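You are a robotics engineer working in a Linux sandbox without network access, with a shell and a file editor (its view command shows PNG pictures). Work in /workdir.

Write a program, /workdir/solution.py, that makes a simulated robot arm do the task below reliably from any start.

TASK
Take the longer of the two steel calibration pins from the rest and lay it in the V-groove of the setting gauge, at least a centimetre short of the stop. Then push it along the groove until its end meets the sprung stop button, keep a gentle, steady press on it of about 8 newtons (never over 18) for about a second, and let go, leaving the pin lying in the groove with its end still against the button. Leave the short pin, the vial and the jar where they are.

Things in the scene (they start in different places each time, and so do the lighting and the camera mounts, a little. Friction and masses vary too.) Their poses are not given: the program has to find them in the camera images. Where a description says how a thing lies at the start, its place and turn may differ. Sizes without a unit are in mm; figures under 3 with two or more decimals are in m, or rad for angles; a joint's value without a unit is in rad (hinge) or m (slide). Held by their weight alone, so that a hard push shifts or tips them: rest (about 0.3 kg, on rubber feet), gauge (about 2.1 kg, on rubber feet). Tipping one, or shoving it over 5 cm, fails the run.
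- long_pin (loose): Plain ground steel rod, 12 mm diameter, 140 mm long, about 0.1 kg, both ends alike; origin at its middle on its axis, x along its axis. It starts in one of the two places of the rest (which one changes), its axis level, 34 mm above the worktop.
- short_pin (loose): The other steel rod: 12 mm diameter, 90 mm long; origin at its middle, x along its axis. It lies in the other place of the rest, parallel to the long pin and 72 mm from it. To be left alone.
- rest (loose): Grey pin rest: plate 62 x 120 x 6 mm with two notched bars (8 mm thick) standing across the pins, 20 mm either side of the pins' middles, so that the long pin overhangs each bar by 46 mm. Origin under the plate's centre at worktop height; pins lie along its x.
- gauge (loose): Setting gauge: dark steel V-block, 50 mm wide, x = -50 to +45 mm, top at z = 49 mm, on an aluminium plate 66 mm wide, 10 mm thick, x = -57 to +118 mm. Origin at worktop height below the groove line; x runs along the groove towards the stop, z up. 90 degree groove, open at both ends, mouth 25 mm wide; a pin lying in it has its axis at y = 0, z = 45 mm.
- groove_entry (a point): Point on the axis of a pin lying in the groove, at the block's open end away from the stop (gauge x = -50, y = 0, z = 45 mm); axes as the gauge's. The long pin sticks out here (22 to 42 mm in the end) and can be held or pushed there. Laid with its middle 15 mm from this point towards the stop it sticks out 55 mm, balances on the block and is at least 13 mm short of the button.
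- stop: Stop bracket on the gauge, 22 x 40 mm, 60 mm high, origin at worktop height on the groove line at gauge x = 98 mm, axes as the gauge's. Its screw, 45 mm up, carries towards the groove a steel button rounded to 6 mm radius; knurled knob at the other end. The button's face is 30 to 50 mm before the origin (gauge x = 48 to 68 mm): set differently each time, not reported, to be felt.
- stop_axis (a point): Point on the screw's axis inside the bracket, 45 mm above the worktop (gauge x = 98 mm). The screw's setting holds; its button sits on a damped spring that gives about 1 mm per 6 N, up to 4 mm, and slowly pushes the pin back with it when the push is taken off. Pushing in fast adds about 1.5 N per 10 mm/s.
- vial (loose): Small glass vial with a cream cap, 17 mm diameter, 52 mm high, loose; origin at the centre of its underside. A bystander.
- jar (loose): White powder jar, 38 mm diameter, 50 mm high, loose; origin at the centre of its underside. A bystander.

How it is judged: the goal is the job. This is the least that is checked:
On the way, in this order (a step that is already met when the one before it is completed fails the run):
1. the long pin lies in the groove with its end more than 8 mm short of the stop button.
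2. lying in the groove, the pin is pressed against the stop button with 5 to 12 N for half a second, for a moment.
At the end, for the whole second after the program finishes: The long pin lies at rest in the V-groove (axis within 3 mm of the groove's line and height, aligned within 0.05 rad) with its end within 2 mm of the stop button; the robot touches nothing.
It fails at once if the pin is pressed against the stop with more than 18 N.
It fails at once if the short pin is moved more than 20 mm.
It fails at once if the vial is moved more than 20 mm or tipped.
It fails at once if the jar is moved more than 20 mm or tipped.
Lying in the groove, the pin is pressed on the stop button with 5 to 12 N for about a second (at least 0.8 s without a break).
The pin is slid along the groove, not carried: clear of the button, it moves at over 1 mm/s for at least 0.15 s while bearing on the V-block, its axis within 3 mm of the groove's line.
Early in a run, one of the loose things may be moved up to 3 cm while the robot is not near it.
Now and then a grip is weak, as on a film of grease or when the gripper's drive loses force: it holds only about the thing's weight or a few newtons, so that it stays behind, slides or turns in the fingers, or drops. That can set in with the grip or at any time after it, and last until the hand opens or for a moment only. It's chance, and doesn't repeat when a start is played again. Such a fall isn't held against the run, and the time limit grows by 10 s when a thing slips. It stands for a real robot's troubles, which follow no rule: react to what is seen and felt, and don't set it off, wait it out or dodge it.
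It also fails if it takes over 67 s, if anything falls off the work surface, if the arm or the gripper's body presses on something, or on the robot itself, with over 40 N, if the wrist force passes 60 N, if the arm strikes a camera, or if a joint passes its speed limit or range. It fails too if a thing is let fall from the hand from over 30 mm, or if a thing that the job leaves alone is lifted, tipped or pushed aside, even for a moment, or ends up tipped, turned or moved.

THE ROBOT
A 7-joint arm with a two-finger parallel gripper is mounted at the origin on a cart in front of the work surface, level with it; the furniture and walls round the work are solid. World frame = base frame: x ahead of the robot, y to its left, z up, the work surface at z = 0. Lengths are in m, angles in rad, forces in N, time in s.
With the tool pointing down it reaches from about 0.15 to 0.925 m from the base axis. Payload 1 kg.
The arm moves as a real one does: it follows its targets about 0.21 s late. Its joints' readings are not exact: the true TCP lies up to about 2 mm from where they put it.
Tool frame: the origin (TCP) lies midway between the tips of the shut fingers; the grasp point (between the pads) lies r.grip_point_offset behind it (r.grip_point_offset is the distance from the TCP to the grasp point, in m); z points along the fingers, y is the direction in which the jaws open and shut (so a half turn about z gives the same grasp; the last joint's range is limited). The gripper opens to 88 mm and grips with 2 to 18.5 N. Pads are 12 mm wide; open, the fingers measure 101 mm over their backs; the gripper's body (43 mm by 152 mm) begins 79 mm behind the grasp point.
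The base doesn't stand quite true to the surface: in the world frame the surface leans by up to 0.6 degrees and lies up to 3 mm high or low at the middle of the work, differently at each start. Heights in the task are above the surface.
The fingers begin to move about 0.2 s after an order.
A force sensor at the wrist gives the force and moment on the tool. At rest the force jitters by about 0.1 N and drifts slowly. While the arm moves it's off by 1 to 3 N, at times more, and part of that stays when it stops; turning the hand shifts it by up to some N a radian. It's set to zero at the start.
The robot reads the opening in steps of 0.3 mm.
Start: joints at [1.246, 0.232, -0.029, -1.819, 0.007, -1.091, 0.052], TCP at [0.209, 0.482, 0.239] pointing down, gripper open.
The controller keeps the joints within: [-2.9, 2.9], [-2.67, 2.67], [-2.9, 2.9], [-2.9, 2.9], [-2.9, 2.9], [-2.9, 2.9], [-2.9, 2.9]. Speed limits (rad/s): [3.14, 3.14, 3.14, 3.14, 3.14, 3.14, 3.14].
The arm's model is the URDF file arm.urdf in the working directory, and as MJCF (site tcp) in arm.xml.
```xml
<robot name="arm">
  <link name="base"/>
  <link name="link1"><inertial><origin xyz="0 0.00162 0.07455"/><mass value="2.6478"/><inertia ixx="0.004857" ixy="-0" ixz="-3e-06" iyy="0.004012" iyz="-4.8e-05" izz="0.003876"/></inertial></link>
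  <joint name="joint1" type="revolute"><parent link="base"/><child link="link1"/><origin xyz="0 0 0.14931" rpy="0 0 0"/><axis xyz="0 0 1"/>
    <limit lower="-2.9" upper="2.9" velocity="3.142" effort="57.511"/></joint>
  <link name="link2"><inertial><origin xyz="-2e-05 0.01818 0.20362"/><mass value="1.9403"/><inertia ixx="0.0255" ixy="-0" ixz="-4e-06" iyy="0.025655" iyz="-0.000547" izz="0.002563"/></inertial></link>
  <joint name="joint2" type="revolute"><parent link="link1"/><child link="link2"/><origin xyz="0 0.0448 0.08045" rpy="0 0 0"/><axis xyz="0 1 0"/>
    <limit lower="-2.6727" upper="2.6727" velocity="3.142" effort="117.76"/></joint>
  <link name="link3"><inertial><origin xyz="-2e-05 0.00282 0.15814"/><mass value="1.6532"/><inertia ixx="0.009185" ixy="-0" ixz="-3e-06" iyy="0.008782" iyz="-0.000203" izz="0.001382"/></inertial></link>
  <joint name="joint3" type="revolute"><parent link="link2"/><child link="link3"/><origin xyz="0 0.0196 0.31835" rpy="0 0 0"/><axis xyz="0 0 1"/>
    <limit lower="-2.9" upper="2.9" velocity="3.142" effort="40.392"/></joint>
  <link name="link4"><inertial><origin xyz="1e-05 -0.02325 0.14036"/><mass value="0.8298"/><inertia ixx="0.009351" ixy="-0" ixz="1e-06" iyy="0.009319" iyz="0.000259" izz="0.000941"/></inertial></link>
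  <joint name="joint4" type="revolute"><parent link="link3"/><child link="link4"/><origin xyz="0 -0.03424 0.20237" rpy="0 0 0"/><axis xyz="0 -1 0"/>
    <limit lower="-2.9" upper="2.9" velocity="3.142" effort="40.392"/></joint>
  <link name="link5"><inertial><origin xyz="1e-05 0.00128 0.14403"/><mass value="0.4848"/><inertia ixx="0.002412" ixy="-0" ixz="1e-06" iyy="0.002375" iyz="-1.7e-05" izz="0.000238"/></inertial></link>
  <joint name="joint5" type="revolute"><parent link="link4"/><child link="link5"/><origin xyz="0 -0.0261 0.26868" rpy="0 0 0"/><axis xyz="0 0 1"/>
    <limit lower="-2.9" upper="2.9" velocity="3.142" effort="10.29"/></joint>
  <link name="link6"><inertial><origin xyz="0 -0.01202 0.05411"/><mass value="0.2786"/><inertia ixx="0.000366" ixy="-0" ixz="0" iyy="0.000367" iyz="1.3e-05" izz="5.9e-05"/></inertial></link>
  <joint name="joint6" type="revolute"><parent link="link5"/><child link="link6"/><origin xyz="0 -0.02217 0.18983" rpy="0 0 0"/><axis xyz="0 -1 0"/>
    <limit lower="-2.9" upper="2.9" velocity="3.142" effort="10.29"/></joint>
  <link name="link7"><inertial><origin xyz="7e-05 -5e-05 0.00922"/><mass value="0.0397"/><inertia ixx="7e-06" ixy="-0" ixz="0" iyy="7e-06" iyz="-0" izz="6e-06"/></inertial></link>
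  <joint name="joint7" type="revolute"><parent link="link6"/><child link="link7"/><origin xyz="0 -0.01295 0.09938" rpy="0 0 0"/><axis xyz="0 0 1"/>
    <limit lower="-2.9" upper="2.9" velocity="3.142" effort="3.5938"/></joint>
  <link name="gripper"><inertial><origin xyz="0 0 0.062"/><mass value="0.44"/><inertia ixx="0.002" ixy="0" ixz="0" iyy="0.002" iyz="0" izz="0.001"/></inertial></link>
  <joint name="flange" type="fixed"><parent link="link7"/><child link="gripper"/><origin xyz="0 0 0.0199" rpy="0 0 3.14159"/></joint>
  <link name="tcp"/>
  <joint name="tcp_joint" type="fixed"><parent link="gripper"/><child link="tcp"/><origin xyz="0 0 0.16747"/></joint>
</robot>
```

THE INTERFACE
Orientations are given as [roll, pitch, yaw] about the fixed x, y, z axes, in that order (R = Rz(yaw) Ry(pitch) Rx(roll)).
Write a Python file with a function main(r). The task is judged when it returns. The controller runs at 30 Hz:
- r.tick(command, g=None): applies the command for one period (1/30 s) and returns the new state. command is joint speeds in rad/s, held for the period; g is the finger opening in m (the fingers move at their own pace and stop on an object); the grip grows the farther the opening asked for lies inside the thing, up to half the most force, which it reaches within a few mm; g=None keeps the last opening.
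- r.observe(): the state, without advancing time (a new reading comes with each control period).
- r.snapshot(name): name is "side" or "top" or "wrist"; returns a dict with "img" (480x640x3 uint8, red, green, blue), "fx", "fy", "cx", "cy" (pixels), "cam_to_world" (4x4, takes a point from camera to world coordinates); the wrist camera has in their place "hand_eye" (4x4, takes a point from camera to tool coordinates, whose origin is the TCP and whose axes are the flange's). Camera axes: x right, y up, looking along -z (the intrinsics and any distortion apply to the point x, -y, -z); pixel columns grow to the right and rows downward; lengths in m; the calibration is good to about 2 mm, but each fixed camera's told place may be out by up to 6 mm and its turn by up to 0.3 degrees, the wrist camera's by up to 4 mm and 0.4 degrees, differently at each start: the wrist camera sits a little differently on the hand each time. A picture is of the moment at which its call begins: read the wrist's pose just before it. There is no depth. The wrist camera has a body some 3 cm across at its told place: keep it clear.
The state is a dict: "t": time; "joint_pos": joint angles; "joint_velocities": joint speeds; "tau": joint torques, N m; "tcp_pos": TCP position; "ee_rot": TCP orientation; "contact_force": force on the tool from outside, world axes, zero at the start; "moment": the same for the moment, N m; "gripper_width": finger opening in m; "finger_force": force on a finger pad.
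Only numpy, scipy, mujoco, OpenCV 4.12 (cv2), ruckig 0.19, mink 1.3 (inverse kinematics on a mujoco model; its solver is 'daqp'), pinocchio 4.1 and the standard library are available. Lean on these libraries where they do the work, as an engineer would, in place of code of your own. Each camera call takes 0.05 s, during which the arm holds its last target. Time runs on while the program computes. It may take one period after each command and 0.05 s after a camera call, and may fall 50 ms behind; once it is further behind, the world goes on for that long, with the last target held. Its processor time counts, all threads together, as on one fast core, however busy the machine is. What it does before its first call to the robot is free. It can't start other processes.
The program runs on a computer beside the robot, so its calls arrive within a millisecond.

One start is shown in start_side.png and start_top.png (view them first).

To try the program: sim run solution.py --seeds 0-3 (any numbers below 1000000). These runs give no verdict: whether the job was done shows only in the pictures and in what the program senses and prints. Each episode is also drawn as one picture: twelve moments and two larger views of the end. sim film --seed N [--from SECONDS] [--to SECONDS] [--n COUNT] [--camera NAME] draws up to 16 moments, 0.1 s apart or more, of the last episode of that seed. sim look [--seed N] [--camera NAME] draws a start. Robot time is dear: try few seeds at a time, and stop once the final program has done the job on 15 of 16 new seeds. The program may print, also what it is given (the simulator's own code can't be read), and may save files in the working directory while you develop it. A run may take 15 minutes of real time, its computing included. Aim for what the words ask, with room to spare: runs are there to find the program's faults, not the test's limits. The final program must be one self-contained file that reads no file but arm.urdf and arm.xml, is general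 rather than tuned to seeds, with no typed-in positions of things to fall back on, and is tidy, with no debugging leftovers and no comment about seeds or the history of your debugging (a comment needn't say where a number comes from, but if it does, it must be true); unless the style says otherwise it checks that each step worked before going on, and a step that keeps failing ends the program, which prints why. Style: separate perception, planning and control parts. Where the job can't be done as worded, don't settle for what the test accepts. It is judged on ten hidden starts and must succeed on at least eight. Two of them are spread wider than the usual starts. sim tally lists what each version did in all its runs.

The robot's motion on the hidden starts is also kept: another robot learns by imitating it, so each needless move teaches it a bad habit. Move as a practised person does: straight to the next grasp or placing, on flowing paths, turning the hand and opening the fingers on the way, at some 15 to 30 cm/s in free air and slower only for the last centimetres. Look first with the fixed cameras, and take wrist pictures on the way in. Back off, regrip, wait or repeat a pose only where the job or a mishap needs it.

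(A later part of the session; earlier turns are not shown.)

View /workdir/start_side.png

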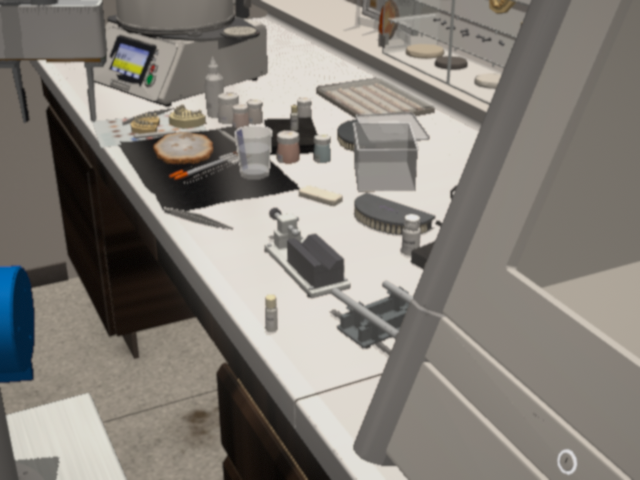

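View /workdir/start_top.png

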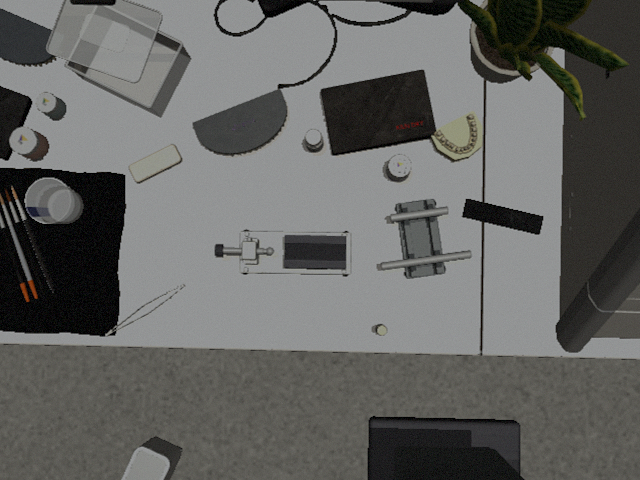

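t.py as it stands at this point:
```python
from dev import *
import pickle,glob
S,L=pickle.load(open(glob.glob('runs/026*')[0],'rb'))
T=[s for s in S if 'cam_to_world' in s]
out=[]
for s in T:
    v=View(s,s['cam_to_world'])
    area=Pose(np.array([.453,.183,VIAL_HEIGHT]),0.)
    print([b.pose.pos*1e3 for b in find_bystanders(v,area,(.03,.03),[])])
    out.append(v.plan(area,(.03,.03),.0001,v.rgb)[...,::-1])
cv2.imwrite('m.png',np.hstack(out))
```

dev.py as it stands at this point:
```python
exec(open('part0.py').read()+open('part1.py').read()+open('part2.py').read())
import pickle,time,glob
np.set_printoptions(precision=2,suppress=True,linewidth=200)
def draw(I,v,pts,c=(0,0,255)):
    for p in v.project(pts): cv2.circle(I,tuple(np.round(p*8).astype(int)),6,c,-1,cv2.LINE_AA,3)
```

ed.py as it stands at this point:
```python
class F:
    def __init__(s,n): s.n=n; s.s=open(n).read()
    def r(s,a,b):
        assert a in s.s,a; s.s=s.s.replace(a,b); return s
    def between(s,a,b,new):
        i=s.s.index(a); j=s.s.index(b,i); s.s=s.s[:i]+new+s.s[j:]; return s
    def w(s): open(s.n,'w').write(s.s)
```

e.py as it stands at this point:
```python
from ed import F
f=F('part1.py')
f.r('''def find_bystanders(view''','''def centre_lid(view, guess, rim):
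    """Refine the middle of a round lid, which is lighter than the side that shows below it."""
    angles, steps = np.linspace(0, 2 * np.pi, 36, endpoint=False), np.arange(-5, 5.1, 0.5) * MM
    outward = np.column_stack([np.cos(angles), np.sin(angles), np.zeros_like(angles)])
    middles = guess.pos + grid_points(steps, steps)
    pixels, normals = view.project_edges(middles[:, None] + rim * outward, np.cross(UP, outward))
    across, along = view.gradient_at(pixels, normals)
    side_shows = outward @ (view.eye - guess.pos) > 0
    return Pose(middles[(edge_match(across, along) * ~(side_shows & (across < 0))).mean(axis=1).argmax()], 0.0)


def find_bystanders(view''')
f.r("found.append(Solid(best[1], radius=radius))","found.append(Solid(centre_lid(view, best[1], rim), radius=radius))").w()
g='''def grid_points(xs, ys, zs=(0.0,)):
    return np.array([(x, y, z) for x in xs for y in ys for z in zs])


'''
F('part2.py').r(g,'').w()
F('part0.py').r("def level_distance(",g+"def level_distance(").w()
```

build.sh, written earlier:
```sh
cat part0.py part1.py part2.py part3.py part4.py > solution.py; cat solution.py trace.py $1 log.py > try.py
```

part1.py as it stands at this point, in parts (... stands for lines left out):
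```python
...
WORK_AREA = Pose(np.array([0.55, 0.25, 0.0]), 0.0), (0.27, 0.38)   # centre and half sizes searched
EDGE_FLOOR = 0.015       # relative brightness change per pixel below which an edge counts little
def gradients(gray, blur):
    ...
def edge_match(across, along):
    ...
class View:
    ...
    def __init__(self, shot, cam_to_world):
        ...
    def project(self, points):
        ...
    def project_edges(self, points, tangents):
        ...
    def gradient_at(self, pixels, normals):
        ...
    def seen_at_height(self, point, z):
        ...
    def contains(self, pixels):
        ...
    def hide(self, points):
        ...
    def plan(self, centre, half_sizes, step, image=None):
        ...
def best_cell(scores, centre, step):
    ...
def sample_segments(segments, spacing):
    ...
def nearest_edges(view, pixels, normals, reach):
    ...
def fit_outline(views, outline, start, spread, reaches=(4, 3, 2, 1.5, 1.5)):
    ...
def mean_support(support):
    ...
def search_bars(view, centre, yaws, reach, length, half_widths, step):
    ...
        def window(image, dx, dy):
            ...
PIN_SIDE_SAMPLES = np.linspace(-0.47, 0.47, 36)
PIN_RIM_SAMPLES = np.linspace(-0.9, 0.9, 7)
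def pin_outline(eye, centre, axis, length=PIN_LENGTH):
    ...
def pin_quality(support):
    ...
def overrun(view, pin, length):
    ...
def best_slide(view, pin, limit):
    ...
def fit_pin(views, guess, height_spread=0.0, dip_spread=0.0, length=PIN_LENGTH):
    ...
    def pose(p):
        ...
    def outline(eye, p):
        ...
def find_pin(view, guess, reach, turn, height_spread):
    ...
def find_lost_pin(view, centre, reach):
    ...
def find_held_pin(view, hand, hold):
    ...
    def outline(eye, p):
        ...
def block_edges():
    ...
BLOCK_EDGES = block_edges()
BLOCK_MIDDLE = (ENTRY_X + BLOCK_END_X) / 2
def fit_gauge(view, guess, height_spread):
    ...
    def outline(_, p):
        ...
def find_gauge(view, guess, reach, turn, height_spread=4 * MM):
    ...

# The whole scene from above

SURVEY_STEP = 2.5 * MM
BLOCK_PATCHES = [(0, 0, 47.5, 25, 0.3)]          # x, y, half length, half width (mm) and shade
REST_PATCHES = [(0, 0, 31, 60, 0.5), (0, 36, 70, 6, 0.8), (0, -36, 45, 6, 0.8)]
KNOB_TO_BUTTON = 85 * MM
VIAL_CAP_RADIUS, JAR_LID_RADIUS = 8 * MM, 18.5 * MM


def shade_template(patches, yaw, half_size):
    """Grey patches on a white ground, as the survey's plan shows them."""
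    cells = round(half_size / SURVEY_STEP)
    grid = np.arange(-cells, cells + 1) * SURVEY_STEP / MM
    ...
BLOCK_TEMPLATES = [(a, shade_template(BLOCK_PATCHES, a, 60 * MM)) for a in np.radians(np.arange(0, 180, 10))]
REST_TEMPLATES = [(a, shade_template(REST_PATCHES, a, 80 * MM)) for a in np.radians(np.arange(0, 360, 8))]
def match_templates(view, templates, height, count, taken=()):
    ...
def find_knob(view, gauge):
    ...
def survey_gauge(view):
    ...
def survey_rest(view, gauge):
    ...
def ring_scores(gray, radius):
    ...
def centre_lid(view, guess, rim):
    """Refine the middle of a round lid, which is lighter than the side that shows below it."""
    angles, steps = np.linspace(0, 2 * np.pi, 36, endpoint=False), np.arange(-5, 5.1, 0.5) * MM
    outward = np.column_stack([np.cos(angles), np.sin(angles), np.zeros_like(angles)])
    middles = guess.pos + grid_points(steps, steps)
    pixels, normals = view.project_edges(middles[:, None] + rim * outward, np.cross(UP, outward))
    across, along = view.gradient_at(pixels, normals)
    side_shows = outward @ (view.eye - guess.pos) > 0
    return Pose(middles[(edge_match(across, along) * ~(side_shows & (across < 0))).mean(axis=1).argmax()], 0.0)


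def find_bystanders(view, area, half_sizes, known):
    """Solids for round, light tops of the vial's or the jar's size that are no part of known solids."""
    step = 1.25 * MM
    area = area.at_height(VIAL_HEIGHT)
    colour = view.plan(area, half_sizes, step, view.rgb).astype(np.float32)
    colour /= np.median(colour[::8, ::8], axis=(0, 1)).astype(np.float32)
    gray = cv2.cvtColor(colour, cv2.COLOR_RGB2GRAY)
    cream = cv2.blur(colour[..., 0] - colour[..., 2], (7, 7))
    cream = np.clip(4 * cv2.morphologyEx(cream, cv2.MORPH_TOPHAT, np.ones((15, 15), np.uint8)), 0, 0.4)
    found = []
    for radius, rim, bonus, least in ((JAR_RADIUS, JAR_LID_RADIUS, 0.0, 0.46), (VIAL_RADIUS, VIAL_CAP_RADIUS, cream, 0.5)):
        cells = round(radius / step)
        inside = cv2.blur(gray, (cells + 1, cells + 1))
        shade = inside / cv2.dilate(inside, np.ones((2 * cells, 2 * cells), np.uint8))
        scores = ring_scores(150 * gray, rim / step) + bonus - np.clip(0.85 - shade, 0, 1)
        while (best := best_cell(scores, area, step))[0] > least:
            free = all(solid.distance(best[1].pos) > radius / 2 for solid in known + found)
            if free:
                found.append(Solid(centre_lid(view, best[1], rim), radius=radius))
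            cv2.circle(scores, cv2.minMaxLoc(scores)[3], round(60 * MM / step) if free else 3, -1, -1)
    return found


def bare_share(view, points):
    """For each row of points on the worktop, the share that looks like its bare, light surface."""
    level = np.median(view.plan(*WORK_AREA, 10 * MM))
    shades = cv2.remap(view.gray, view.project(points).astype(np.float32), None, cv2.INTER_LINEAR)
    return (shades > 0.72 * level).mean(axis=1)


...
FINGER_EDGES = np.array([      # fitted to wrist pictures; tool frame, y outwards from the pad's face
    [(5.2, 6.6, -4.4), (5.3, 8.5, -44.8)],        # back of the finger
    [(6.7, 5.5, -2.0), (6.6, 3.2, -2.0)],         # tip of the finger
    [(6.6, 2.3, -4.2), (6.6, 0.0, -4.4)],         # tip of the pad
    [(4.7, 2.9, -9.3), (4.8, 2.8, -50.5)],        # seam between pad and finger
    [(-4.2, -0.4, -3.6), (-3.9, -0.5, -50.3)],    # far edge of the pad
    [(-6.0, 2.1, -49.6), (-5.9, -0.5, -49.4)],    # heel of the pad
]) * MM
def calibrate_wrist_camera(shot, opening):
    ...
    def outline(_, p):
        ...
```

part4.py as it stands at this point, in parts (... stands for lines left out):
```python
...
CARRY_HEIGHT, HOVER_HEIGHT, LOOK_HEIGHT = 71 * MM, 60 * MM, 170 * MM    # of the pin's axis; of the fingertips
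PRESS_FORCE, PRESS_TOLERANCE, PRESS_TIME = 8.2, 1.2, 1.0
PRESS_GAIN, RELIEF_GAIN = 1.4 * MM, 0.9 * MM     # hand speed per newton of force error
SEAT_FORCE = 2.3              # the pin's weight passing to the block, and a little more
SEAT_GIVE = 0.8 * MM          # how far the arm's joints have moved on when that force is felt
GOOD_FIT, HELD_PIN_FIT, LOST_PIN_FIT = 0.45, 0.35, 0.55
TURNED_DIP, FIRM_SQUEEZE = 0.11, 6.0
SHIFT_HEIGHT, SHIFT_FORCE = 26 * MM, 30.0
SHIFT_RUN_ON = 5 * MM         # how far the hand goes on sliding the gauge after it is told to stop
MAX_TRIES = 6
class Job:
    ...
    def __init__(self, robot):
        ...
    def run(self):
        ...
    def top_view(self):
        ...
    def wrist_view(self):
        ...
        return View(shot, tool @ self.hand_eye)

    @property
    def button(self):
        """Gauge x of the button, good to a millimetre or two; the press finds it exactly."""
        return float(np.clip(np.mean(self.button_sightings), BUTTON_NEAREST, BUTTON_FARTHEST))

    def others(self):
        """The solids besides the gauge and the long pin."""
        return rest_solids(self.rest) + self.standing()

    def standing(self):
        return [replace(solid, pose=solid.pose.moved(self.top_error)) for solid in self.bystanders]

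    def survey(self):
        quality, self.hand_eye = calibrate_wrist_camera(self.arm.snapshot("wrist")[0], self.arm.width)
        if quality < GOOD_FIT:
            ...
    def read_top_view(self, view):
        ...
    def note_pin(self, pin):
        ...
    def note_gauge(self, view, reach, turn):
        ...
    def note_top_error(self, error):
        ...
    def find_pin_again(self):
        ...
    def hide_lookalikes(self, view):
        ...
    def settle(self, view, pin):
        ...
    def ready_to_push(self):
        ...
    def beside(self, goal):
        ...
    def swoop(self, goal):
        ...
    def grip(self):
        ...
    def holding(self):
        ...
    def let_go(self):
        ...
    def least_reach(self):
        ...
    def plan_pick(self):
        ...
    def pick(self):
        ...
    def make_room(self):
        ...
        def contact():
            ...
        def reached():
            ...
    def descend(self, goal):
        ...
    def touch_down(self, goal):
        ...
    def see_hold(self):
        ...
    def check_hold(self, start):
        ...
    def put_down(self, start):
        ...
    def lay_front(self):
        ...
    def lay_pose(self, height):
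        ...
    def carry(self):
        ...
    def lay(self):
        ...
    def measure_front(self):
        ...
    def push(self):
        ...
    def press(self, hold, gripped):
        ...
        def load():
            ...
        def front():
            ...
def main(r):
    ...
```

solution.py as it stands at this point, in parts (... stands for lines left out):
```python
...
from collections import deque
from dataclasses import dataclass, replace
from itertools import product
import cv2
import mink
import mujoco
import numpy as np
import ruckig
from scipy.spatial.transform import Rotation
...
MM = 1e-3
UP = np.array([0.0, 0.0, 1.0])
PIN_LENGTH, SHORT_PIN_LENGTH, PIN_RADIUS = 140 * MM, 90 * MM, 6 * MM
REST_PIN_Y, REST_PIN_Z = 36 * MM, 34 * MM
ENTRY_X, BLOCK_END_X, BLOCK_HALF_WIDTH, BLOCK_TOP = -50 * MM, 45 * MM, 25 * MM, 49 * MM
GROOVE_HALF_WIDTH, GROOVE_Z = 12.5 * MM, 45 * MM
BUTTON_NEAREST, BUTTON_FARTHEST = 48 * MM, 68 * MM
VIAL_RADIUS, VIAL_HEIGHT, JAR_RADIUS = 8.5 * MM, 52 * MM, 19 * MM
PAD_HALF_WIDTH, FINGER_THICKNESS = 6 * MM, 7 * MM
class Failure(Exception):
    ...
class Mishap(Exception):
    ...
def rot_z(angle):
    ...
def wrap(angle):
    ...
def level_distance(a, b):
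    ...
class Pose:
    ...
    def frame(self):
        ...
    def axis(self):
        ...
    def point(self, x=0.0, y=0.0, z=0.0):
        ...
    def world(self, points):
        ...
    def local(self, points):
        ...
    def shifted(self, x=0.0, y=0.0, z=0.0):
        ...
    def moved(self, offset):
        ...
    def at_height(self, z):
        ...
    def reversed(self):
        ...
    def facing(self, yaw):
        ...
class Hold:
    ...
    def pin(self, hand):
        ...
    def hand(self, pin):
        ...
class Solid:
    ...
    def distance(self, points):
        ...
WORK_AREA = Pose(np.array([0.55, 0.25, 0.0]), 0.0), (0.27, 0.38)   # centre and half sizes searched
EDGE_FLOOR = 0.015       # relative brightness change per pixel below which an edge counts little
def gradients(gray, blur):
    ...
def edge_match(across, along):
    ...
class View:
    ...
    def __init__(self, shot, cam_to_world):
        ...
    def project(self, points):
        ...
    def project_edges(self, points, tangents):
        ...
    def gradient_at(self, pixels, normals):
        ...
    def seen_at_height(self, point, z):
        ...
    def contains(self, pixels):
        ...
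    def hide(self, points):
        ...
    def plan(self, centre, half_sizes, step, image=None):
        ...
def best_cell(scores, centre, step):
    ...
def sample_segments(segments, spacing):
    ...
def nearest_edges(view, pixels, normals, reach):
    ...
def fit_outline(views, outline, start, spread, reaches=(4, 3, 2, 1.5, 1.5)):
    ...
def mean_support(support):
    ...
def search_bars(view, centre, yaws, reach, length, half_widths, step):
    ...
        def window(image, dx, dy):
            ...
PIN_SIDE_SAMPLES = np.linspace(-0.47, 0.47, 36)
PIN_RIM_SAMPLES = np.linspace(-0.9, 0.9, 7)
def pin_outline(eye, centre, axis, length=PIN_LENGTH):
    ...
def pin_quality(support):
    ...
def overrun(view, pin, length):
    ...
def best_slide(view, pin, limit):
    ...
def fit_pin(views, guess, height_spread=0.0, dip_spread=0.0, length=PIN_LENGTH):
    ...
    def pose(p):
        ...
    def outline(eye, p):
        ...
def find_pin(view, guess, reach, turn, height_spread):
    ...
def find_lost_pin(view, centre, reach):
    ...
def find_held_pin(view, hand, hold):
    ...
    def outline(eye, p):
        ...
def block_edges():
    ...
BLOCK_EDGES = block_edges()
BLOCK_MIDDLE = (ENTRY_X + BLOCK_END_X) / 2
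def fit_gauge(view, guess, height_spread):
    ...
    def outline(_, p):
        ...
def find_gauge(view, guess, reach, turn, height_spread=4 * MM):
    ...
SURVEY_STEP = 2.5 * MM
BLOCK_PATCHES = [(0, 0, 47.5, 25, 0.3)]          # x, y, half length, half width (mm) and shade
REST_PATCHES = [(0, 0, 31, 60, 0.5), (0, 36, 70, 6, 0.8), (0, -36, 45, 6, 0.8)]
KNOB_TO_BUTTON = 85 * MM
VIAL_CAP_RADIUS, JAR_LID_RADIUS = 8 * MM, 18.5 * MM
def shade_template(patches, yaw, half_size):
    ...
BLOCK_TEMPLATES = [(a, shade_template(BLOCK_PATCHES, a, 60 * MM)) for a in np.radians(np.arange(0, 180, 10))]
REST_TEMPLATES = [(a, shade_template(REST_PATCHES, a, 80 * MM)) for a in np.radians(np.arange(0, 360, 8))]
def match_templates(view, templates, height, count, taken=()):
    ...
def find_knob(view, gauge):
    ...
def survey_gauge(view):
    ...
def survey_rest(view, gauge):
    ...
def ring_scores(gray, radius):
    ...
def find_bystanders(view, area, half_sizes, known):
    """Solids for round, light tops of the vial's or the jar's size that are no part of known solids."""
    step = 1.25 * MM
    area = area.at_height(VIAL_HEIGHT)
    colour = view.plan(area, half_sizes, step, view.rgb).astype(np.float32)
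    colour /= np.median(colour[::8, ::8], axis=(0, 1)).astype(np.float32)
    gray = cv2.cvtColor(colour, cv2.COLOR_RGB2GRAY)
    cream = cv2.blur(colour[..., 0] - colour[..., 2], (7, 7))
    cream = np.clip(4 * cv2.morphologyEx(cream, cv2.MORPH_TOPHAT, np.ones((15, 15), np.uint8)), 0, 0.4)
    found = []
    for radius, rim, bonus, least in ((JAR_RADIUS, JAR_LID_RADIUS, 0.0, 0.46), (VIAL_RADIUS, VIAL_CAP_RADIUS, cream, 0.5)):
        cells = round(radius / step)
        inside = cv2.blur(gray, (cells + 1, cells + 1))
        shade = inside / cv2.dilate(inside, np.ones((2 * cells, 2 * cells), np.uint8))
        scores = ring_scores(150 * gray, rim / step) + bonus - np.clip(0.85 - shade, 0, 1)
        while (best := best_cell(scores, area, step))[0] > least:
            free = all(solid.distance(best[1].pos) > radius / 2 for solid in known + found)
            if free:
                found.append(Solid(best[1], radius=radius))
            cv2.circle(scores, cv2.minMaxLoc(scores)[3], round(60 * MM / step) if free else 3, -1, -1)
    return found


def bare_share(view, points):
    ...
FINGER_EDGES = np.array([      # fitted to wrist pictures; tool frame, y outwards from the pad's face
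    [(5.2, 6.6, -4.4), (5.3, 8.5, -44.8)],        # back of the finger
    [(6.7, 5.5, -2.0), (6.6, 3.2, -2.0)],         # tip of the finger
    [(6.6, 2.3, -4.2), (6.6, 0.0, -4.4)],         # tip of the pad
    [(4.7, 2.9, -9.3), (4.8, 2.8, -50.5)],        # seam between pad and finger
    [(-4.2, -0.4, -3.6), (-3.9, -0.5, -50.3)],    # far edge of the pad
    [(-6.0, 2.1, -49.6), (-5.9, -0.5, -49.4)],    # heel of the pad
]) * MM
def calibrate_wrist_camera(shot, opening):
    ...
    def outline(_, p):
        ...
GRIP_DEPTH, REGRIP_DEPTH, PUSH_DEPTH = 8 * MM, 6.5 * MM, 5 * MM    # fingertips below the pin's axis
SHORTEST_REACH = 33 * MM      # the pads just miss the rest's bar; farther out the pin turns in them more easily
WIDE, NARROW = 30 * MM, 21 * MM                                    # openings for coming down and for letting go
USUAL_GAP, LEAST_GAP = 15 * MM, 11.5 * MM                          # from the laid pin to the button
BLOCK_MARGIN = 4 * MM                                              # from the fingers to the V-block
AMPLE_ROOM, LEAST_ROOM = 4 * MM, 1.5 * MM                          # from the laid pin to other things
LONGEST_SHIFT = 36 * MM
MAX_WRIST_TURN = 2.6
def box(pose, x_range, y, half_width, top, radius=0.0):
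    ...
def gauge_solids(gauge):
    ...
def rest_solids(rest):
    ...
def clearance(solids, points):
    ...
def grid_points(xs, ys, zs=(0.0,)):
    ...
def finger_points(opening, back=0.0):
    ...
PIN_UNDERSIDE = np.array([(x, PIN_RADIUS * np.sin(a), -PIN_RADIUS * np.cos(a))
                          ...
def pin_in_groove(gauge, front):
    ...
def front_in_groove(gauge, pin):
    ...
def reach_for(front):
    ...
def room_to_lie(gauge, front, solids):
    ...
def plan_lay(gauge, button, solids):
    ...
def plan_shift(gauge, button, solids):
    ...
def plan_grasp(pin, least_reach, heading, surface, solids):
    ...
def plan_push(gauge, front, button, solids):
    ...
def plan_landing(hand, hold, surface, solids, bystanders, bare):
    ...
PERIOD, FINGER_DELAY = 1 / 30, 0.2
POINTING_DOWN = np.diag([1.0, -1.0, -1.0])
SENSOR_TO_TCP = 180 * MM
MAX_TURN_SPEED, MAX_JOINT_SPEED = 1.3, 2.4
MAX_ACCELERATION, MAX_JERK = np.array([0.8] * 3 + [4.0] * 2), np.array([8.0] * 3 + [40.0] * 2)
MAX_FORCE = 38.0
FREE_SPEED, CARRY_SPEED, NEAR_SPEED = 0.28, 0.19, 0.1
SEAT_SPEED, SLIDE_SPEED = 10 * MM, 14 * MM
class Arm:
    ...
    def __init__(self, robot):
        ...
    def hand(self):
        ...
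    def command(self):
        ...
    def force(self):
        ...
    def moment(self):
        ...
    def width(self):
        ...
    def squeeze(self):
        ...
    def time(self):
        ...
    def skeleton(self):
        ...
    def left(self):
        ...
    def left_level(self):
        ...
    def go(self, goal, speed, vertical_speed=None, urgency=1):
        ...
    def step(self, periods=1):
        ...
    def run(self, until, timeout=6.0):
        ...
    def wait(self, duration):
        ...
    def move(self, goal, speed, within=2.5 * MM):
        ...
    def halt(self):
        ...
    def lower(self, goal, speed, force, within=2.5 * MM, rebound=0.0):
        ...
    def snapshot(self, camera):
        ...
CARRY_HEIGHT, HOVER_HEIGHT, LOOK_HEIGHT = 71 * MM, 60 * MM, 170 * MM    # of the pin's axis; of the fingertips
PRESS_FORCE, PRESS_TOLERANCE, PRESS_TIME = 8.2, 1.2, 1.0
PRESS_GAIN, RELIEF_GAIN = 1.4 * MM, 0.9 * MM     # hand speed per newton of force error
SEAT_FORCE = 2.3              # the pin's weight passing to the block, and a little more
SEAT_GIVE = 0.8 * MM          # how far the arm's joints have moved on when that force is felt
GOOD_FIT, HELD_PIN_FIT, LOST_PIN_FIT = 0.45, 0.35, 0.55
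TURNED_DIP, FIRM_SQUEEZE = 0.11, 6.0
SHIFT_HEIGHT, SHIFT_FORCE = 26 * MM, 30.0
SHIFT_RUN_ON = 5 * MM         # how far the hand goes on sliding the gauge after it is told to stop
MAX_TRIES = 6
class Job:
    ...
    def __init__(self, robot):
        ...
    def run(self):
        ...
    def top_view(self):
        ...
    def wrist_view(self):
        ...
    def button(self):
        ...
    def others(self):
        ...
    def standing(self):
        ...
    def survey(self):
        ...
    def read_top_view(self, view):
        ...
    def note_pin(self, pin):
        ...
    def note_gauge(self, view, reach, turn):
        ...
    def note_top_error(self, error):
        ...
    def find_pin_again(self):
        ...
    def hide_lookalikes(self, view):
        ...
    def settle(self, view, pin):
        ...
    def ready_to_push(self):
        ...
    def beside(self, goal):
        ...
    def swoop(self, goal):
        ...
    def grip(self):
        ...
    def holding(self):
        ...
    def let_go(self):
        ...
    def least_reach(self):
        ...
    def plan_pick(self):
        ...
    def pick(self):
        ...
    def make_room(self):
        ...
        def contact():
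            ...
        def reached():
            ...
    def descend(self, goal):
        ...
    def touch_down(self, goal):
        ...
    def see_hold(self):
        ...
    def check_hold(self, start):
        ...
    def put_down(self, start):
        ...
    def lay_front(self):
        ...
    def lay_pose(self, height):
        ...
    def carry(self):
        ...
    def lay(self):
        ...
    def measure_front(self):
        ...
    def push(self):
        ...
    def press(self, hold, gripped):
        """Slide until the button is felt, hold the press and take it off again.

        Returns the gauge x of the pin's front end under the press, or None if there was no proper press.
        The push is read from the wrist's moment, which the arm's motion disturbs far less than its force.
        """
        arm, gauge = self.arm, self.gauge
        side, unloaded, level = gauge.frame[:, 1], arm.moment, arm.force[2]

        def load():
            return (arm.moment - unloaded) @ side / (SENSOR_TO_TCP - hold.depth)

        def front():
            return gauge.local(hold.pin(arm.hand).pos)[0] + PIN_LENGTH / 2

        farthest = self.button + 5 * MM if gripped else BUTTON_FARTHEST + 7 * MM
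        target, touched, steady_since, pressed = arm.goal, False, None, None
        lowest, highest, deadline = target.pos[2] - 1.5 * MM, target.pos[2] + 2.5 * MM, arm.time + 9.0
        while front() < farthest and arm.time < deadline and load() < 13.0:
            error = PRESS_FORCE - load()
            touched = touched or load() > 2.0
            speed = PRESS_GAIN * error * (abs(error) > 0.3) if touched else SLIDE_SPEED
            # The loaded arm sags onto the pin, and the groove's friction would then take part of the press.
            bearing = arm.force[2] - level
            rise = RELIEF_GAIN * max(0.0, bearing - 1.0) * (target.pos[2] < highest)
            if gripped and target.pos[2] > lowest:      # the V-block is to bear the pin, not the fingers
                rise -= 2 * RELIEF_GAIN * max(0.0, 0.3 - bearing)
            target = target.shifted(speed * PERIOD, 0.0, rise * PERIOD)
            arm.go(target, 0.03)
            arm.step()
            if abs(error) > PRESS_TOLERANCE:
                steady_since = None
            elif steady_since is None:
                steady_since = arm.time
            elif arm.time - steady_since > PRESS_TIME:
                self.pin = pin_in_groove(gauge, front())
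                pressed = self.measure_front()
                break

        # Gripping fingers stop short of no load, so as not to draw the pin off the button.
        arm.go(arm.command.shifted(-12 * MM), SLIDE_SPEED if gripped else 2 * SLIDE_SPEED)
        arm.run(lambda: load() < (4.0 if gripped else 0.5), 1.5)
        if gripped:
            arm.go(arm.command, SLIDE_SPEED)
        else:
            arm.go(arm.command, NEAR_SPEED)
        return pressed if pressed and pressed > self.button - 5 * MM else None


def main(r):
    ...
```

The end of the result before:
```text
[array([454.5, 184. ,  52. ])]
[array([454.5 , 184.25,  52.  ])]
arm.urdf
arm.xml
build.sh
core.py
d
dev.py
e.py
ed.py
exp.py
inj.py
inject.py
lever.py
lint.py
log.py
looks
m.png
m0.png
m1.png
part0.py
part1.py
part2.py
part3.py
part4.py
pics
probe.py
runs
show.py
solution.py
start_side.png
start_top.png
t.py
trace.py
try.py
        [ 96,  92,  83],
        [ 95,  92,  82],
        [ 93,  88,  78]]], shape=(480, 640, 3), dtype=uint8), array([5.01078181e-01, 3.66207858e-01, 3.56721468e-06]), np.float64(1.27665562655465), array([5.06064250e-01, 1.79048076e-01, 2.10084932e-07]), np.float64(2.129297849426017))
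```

```bash
cd /workdir; sed -i 's/side_shows & (across < 0)/side_shows \& (across > 0)/' part1.py; python3 t.py; cat > t2.py <<'EOF'
from dev import *
S,L=pickle.load(open(glob.glob('runs/026*')[0],'rb'))
shot=[s for s in S if 'cam_to_world' in s][0]
tiles={0:[],1:[]}
shots=[[s for s in pickle.load(open(f,'rb'))[0] if 'cam_to_world' in s][:1] for f in sorted(glob.glob('runs/*'))[::2]]
shots=[s[0] for s in shots if s]
for i in range(0,160,4):
    shots.append(dict(shot,img=cv2.imread('looks/t%d.png'%i)[...,::-1].copy()))
for s in shots:
    if s['img'].shape!=(480,640,3): print(s['img'].shape);continue
    v=View(s,s['cam_to_world'])
    g=survey_gauge(v)[1];r=survey_rest(v,g)[1]
    pin=r.shifted(0,REST_PIN_Y,REST_PIN_Z)
    for b in find_bystanders(v,Pose((g.point(ENTRY_X)+r.pos)/2,0.),(.17,.17),gauge_solids(g)+rest_solids(r)+[box(pin,(-70,70),0,6,6)]):
        k=int(b.radius>.01);h=.03 if k else .016
        t=v.plan(b.pose,(h,h),h/50,v.rgb)[...,::-1].copy();cv2.circle(t,(50,50),round(b.radius/h*50),(0,0,255),1);tiles[k].append(t)
T=tiles[0]+tiles[1]
while len(T)%14:T.append(T[0]*0)
cv2.imwrite('m.png',np.vstack([np.hstack(T[i:i+14]) for i in range(0,len(T),14)]));print(len(shots),len(tiles[0]),len(tiles[1]))
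EOF
python3 t2.py
```

View /workdir/m.png

```text
[array([453. , 178.5,  52. ])]
[array([452.5 , 178.75,  52.  ])]
54 90 56
```

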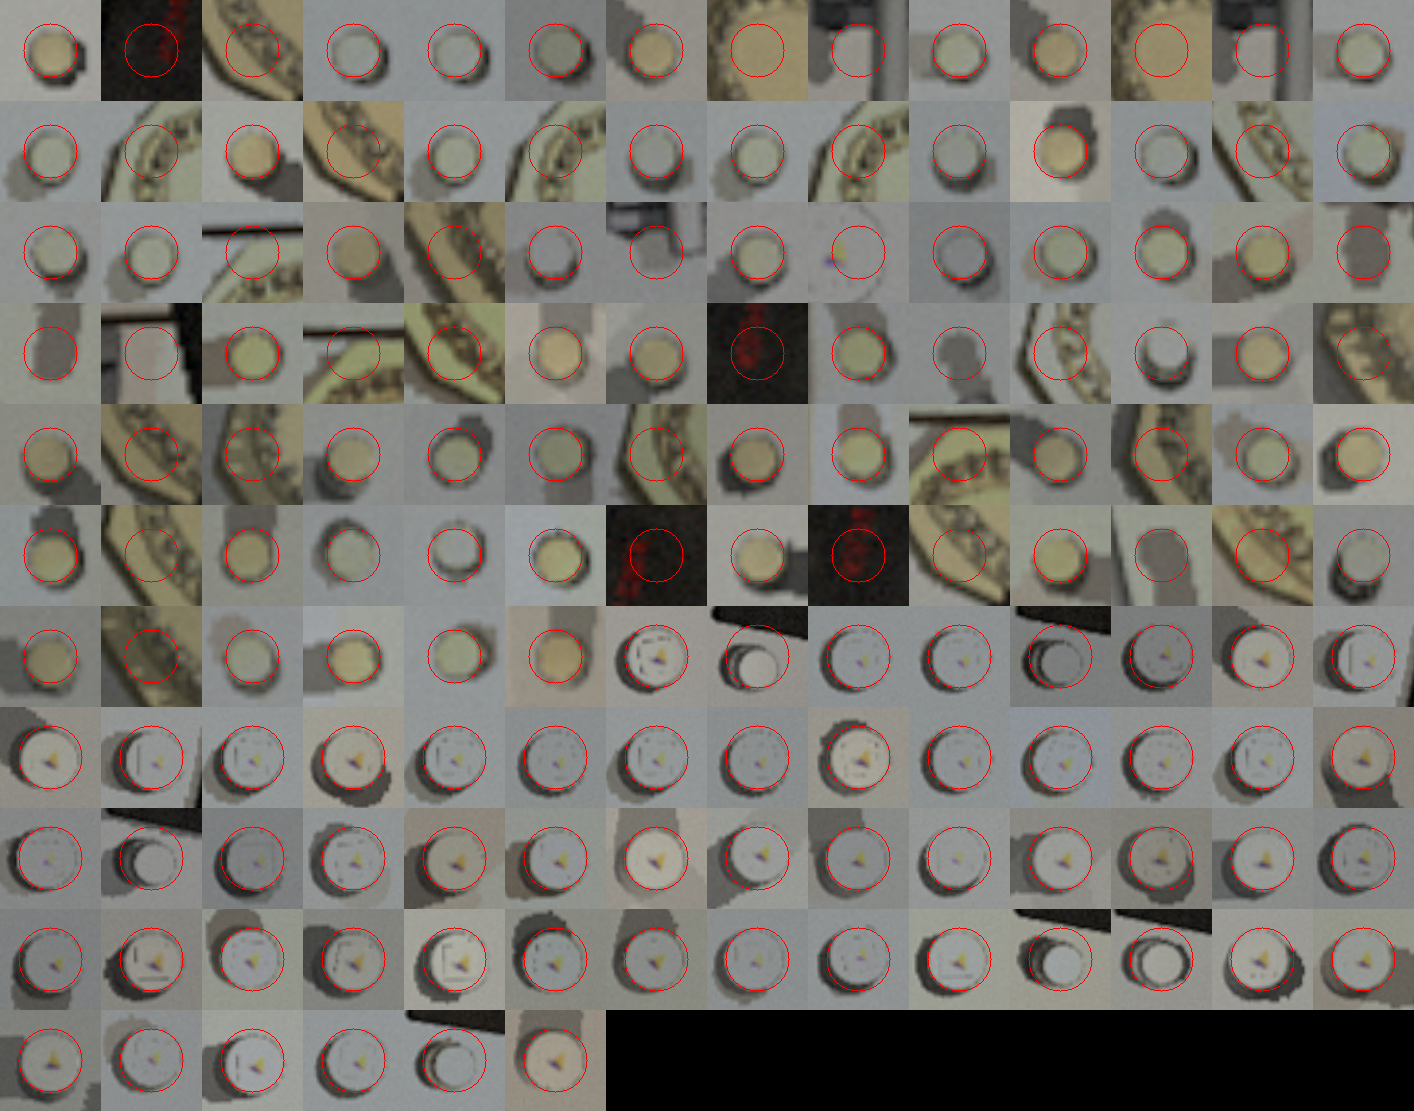

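```bash
cd /workdir; sed -i 's/VIAL_CAP_RADIUS, JAR_LID_RADIUS = 8 \* MM/VIAL_CAP_RADIUS, JAR_LID_RADIUS = 7.7 * MM/' part1.py; cat > t2.py <<'EOF'
from dev import *
S,L=pickle.load(open(glob.glob('runs/026*')[0],'rb'))
shot=[s for s in S if 'cam_to_world' in s][0]
src=open('part1.py').read();src=src[src.index('def find_bystanders'):src.index('def bare_share')]
exec(src.replace('find_bystanders','fb2').replace("np.ones((2 * cells, 2 * cells), np.uint8))","np.ones((29, 29), np.uint8))").replace("np.clip(0.85 - shade, 0, 1)","2 * np.clip(0.85 - shade, 0, 1)"))
rows={'old':[],'new':[],'near':[]}
for i in range(160):
    s=dict(shot,img=cv2.imread('looks/t%d.png'%i)[...,::-1].copy())
    v=View(s,s['cam_to_world'])
    g=survey_gauge(v)[1];r=survey_rest(v,g)[1]
    pin=r.shifted(0,REST_PIN_Y,REST_PIN_Z)
    a=(v,Pose((g.point(ENTRY_X)+r.pos)/2,0.),(.17,.17),gauge_solids(g)+rest_solids(r)+[box(pin,(-70,70),0,6,6)])
    A,B=find_bystanders(*a),fb2(*a)
    def tile(b):
        t=v.plan(b.pose,(.03,.03),.0006,v.rgb)[...,::-1].copy();cv2.circle(t,(50,50),round(b.radius/.0006),(0,0,255),1);return cv2.putText(t,str(i),(0,12),0,.4,(255,0,0))
    for n,X,Y in(('old',A,B),('new',B,A)):
        rows[n]+=[tile(b) for b in X if not any(level_distance(b.pose.pos,c.pose.pos)<.003 for c in Y)]
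    rows['near']+=[tile(b) for b in B if box(g,(-150,-50),0,25,0).distance(b.pose.pos)<b.radius+.005]
T=[]
for n in rows:
    print(n,len(rows[n]));T+=rows[n]+[np.zeros((101,101,3),np.uint8)]
    while len(T)%14:T.append(T[0]*0)
cv2.imwrite('m.png',np.vstack([np.hstack(T[i:i+14]) for i in range(0,len(T),14)]))
EOF
python3 t2.py
```

View /workdir/m.png

```text
old 46
new 10
near 46
```

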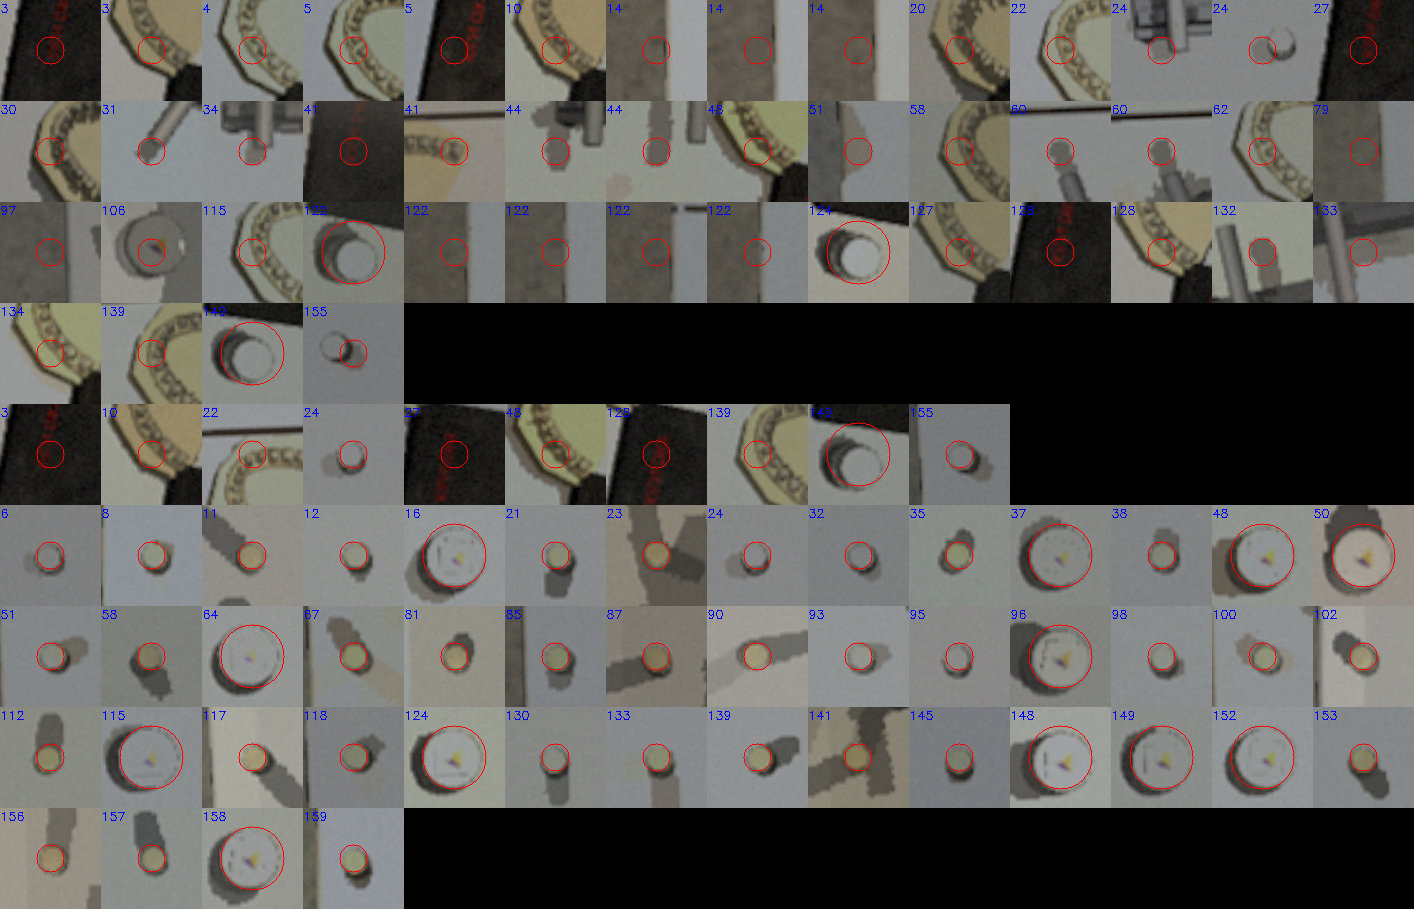

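```bash
cd /workdir; cat > e.py <<'EOF'
from ed import F
F('part1.py').r("np.ones((2 * cells, 2 * cells), np.uint8))","np.ones((29, 29), np.uint8))").r("- np.clip(0.85 - shade, 0, 1)","- 2 * np.clip(0.85 - shade, 0, 1)").w()
f=F('part4.py')
f.between("""        # Gripping fingers stop short""","""        return pressed if pressed and""","""        # Gripping fingers open before the load is gone, so as not to draw the pin off the button.
        speed, unload_to = (SLIDE_SPEED, 6.0) if gripped else (2 * SLIDE_SPEED, 0.5)
        arm.go(arm.command.shifted(-12 * MM), speed)
        arm.run(lambda: load() < unload_to, 1.5)
        arm.go(arm.command, speed)
""").w()
EOF
python3 e.py; sh build.sh; sed -n 1088,1096p solution.py; awk 'length>125{print FILENAME":"FNR}' part?.py;  sim run try.py --seeds 17,16,12 | grep -v "calibrate\|survey_\|held_pin\|find_gauge"
```

```text
undefined set() unused {'__init__', 'main', '_'} long [1090]
        """The hand pose for the grasp."""
        solids = gauge_solids(self.gauge) + self.others()
        self.pin, self.hold, self.arm.opening = plan_grasp(self.pin, self.least_reach(), self.gauge.yaw, self.surface, solids)
        return self.hold.hand(self.pin)

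    def pick(self):
        """Grip the pin, after two pictures on the way in have agreed on where it lies."""
        arm = self.arm
        grasp, from_top = self.plan_pick(), self.pin.pos
part4.py:210
seed 17: ran (18.27 s, 0.1 s of it while the program computed)
  peaks (forces smoothed over 0.04 s; joint_speed as a share of its limit): {'wrist_N': 7.9, 'joint_speed': 0.25}
  printed:
      0.12 find_bystanders S([635.2 195.6] 19) S([403.  232.9] 8) [31ms]
      button 51.5
      2.83 find_pin 0.6678 P([437.4 108.2  33.6] 1.761 0.00) [47ms]
      3.25 find_pin 0.7595 P([437.8 108.7  34. ] 1.762 0.00) [35ms]
      4.00 find_bystanders S([635.5 195.7] 19) S([403.2 232.9] 8) [32ms]
      4.00 plan_shift 0.0300 [7ms]
      5.90 plan_shift 0.0000 [0ms]
    5.9 s: there seemed to be no room for the pin behind the groove
      6.72 find_pin 0.5537 P([437.4 109.   33.9] 1.764 0.00) [39ms]
      6.93 find_pin 0.7715 P([437.7 108.8  33.9] 1.762 0.00) [27ms]
      7.68 find_bystanders S([639.1 195.1] 19) S([403.1 232.6] 8) [55ms]
      7.68 plan_shift 0.0000 [0ms]
      11.38 plan_push H(76.0 5.0 0.000) False [0ms]
      12.02 find_pin 0.7559 P([499.9 212.9  46.4] 1.482 0.00) [15ms]
      12.02 .measure_front 0.0372 [35ms]
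      15.47 find_pin 0.6619 P([501.3 229.9  46.3] 1.480 0.00) [19ms]
      15.47 .measure_front 0.0542 [39ms]
      16.92 find_pin 0.6027 P([501.3 228.8  46.2] 1.479 0.00) [11ms]
      16.92 .measure_front 0.0532 [27ms]
    16.9 s: done, the pin lies in the groove against the button
    log runs/028_918.pkl
seed 16: ran (22.47 s, 0.19 s of it while the program computed)
  peaks (forces smoothed over 0.04 s; joint_speed as a share of its limit): {'wrist_N': 12.71, 'joint_speed': 0.2}
  printed:
      0.12 find_bystanders S([586.8 147.8] 19) S([447.1 231.5] 8) [40ms]
      button 59.0
      2.76 find_pin 0.6299 P([404.2 147.9  37.6] 1.548 0.00) [50ms]
      2.94 find_pin 0.7561 P([404.6 147.9  37.5] 1.547 0.00) [35ms]
      3.73 find_bystanders S([584.4 147.8] 19) S([447.6 231.5] 8) S([683.1  58.5] 8) [56ms]
      3.73 plan_shift 0.0140 [4ms]
      5.76 plan_shift 0.0140 [3ms]
    8.5 s: slid the gauge about 15 mm to make room for the pin
    8.5 s: there seemed to be no room for the pin behind the groove
      9.94 find_pin 0.5209 P([403.6 152.5  31.9] 1.545 0.00) [39ms]
      10.19 find_pin 0.7101 P([404.6 147.   36.2] 1.547 0.00) [35ms]
      10.34 find_pin 0.7346 P([404.6 148.   37.5] 1.548 0.00) [39ms]
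      11.09 find_bystanders S([586.8 147.9] 19) S([447.  231.6] 8) S([683.5  58.4] 8) [47ms]
      11.09 plan_shift 0.0000 [3ms]
      15.16 plan_push H(53.2 6.5 0.000) True [0ms]
      15.79 find_pin 0.7732 P([590.4 246.9  47.8] 1.482 0.00) [11ms]
      15.79 .measure_front 0.0433 [28ms]
      19.48 find_pin 0.7267 P([591.9 265.5  47.4] 1.492 0.00) [20ms]
      19.48 .measure_front 0.0621 [39ms]
      21.12 find_pin 0.6726 P([591.8 264.   47.1] 1.481 0.00) [19ms]
      21.12 .measure_front 0.0606 [36ms]
    21.1 s: done, the pin lies in the groove against the button
    log runs/029_996.pkl
seed 12: ran (15.48 s, 0.17 s of it while the program computed)
  peaks (forces smoothed over 0.04 s; joint_speed as a share of its limit): {'wrist_N': 8.53, 'joint_speed': 0.26}
  printed:
      0.12 find_bystanders S([630.  239.8] 19) S([425.8 200.3] 8) [35ms]
      button 53.5
      3.07 find_pin 0.7901 P([506.2 113.4  37.6] 1.990 0.00) [44ms]
      3.28 find_pin 0.7469 P([506.5 113.5  37.7] 1.991 0.00) [31ms]
      4.00 find_bystanders S([629.8 239.5] 19) S([426.1 200.5] 8) [39ms]
      4.00 plan_shift 0.0000 [3ms]
      8.50 plan_push H(76.0 5.0 0.000) False [0ms]
      9.13 find_pin 0.7942 P([408.  288.   48.4] 1.374 0.00) [28ms]
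      9.13 .measure_front 0.0391 [48ms]
      12.68 find_pin 0.7943 P([411.4 304.7  46.1] 1.369 0.00) [19ms]
      12.68 .measure_front 0.0567 [34ms]
      14.13 find_pin 0.8153 P([410.9 303.3  46.2] 1.372 0.00) [19ms]
      14.13 .measure_front 0.0551 [37ms]
    14.1 s: done, the pin lies in the groove against the button
    log runs/027_64.pkl
seed 12 drawn, picture: /workdir/pics/film_33_12.png
seed 16 drawn, picture: /workdir/pics/film_33_16.png
seed 17 drawn, picture: /workdir/pics/film_33_17.png
3 run
```

```bash
cd /workdir; cat > e.py <<'EOF'
from ed import F
f=F('part4.py')
f.between('''    def others(self):''','''    def standing(self):''','''    def others(self):
        """The solids besides the gauge and the long pin, standing level with the gauge."""
        return rest_solids(self.rest.at_height(self.gauge.pos[2])) + self.standing()

''')
f.r('''        solids = gauge_solids(self.gauge) + self.others()
        self.pin, self.hold, self.arm.opening = plan_grasp(self.pin, self.least_reach(), self.gauge.yaw, self.surface, solids)
''','''        solids = gauge_solids(self.gauge) + rest_solids(self.rest) + self.standing()
        grasp = plan_grasp(self.pin, self.least_reach(), self.gauge.yaw, self.surface, solids)
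        self.pin, self.hold, self.arm.opening = grasp
''')
f.r("there seemed to be no room for the pin behind the groove","the pick was broken off for lack of room behind the groove")
f.w()
EOF
python3 e.py; (echo "SALT=0;DELAY=(.4,1.2);MODES=['drop'];WEAK=.0117"; cat inject.py) > inj.py; sh build.sh inj.py; sim run try.py --seeds 9,20,21 | grep -v "calibrate\|survey_\|held_pin\|find_gauge"
```

```text
undefined set() unused {'__init__', '_', 'main'} long []
seed 9: ran (26.2 s, 1.0 s of it while the program computed)
  peaks (forces smoothed over 0.04 s; joint_speed as a share of its limit): {'wrist_N': 8.46, 'joint_speed': 0.14}
  printed:
      0.12 find_bystanders S([658.  219.5] 19) S([414.2 229.7] 8) [27ms]
      button 61.5
      2.59 find_pin 0.5663 P([483.7 217.5  33.5] 1.221 0.00) [46ms]
      2.81 find_pin 0.7777 P([483.5 218.   33.3] 1.219 0.00) [43ms]
      3.56 find_bystanders S([657.2 219.6] 19) S([723.2 171.1] 8) [48ms]
      3.56 plan_shift 0.0000 [0ms]
    INJECT {'t0': 3.9417, 'done': False, 'delay': 1.0001464357120071, 'mode': np.str_('drop')}
    5.8 s: the pin slipped in the fingers
      6.92 find_lost_pin 0.8217 P([525.1 299.   16.4] 1.572 -0.09) [963ms]
      8.70 .settle P([524.7 299.    9.3] 1.579 0.04) [272ms]
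      9.30 find_pin 0.8432 P([525.3 298.    7.9] 1.579 0.04) [23ms]
      9.92 find_pin 0.8413 P([525.4 298.    7.7] 1.578 0.04) [35ms]
      11.63 find_bystanders S([657.9 224.3] 19) S([724.1 170.3] 8) [39ms]
      11.63 plan_shift 0.0000 [0ms]
      14.45 find_pin 0.8939 P([526.2 298.9   8.1] 1.577 0.04) [35ms]
    14.4 s: the pin slipped in the fingers
      15.07 find_bystanders S([657.4 219.5] 19) S([723.1 171.2] 8) [47ms]
      15.07 plan_shift 0.0000 [3ms]
      18.42 plan_push H(76.0 5.0 0.000) False [0ms]
      19.05 find_pin 0.8020 P([574.8 343.5  43.3] 1.733 0.00) [20ms]
      19.05 .measure_front 0.0412 [39ms]
      23.27 find_pin 0.7485 P([570.9 366.4  43.2] 1.733 0.00) [11ms]
      23.27 .measure_front 0.0642 [25ms]
      24.85 find_pin 0.7440 P([570.9 365.4  44.7] 1.734 0.00) [19ms]
      24.85 .measure_front 0.0626 [39ms]
    24.9 s: done, the pin lies in the groove against the button
    log runs/032_248.pkl
seed 20: ran (29.34 s, 0.72 s of it while the program computed)
  peaks (forces smoothed over 0.04 s; joint_speed as a share of its limit): {'wrist_N': 10.09, 'joint_speed': 0.21}
  printed:
      0.12 find_bystanders S([631.7 150.6] 19) S([396.  197.4] 8) [35ms]
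      button 55.5
      3.19 find_pin 0.7351 P([497.9  59.3  37.1] 1.645 0.00) [43ms]
      3.38 find_pin 0.8638 P([498.   59.3  36.9] 1.646 0.00) [51ms]
      4.12 find_bystanders S([395.8 196.9] 8) S([678.8  60.1] 8) [39ms]
      4.12 plan_shift 0.0000 [0ms]
    INJECT {'t0': 4.5417, 'done': False, 'delay': 0.7792571734024341, 'mode': np.str_('drop')}
    6.2 s: the pin slipped in the fingers
      7.38 find_lost_pin 0.7658 P([575.2 123.9  24.8] 1.610 -0.23) [979ms]
      7.38 .settle P([578.1 120.2   9.6] 1.566 0.00) [11ms]
      8.53 find_pin 0.6246 P([578.6 123.4   6.2] 1.568 0.00) [35ms]
      9.54 find_pin 0.6605 P([578.8 123.6   7. ] 1.564 0.00) [31ms]
      11.39 find_bystanders S([395.7 197.3] 8) S([678.7  60. ] 8) [35ms]
      11.39 plan_shift 0.0000 [0ms]
      15.19 find_pin 0.8208 P([578.8 124.2   8.9] 1.566 -0.00) [23ms]
    15.2 s: the pin slipped in the fingers
      15.38 find_bystanders S([395.7 197.3] 8) S([687.2  87.3] 8) [43ms]
      15.38 plan_shift 0.0000 [0ms]
      17.86 find_pin 0.7171 P([578.4 123.3  11.1] 1.567 -0.00) [19ms]
    17.9 s: the pin slipped in the fingers
      18.84 find_bystanders S([395.8 197.2] 8) S([684.5  53.2] 8) [32ms]
      18.84 plan_shift 0.0000 [3ms]
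      22.19 plan_push H(76.0 5.0 0.000) False [2ms]
      22.82 find_pin 0.9311 P([566.  232.3  46.6] 1.582 0.00) [20ms]
      22.82 .measure_front 0.0407 [37ms]
      26.48 find_pin 0.8175 P([565.7 249.   46.5] 1.582 0.00) [15ms]
      26.48 .measure_front 0.0575 [27ms]
      27.99 find_pin 0.7584 P([565.5 248.1  47.1] 1.580 0.00) [11ms]
      27.99 .measure_front 0.0564 [30ms]
    28.0 s: done, the pin lies in the groove against the button
    log runs/031_124.pkl
seed 21: ran (21.17 s, 0.76 s of it while the program computed)
  peaks (forces smoothed over 0.04 s; joint_speed as a share of its limit): {'wrist_N': 8.65, 'joint_speed': 0.22}
  printed:
      0.12 find_bystanders S([644.8 215.8] 19) S([423.3 173. ] 8) [39ms]
      button 60.5
      3.05 find_pin 0.7848 P([472.7  83.   36.4] 1.679 0.00) [52ms]
      3.27 find_pin 0.7518 P([472.8  83.   36.4] 1.679 0.00) [31ms]
      3.98 find_bystanders S([648.8 217. ] 19) [39ms]
      3.98 plan_shift 0.0000 [0ms]
    INJECT {'t0': 4.3667, 'done': False, 'delay': 1.0404226452781793, 'mode': np.str_('drop')}
    6.2 s: the pin slipped in the fingers
      7.38 find_lost_pin 0.6932 P([472.8 170.2  48.7] 1.521 -0.00) [954ms]
      8.85 .settle P([473.1 170.9  42.2] 1.526 -0.09) [250ms]
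      9.39 find_pin 0.7178 P([473.1 170.9  42.3] 1.528 -0.09) [27ms]
      10.01 find_pin 0.7021 P([473.1 170.6  42.3] 1.521 -0.09) [39ms]
      10.72 find_bystanders S([648.9 216.8] 19) [35ms]
      10.72 plan_shift 0.0000 [0ms]
      13.96 plan_push H(76.0 5.0 0.000) False [1ms]
      14.59 find_pin 0.8381 P([479.2 239.9  46.2] 1.321 0.00) [11ms]
      14.59 .measure_front 0.0408 [26ms]
      18.38 find_pin 0.7807 P([484.4 260.7  46. ] 1.320 0.00) [19ms]
      18.38 .measure_front 0.0623 [40ms]
      19.82 find_pin 0.7960 P([484.1 259.5  46.6] 1.323 0.00) [20ms]
      19.82 .measure_front 0.0607 [38ms]
    19.8 s: done, the pin lies in the groove against the button
    log runs/030_232.pkl
seed 9 drawn, picture: /workdir/pics/film_36_9.png
seed 20 drawn, picture: /workdir/pics/film_36_20.png
seed 21 drawn, picture: /workdir/pics/film_36_21.png
3 run
```

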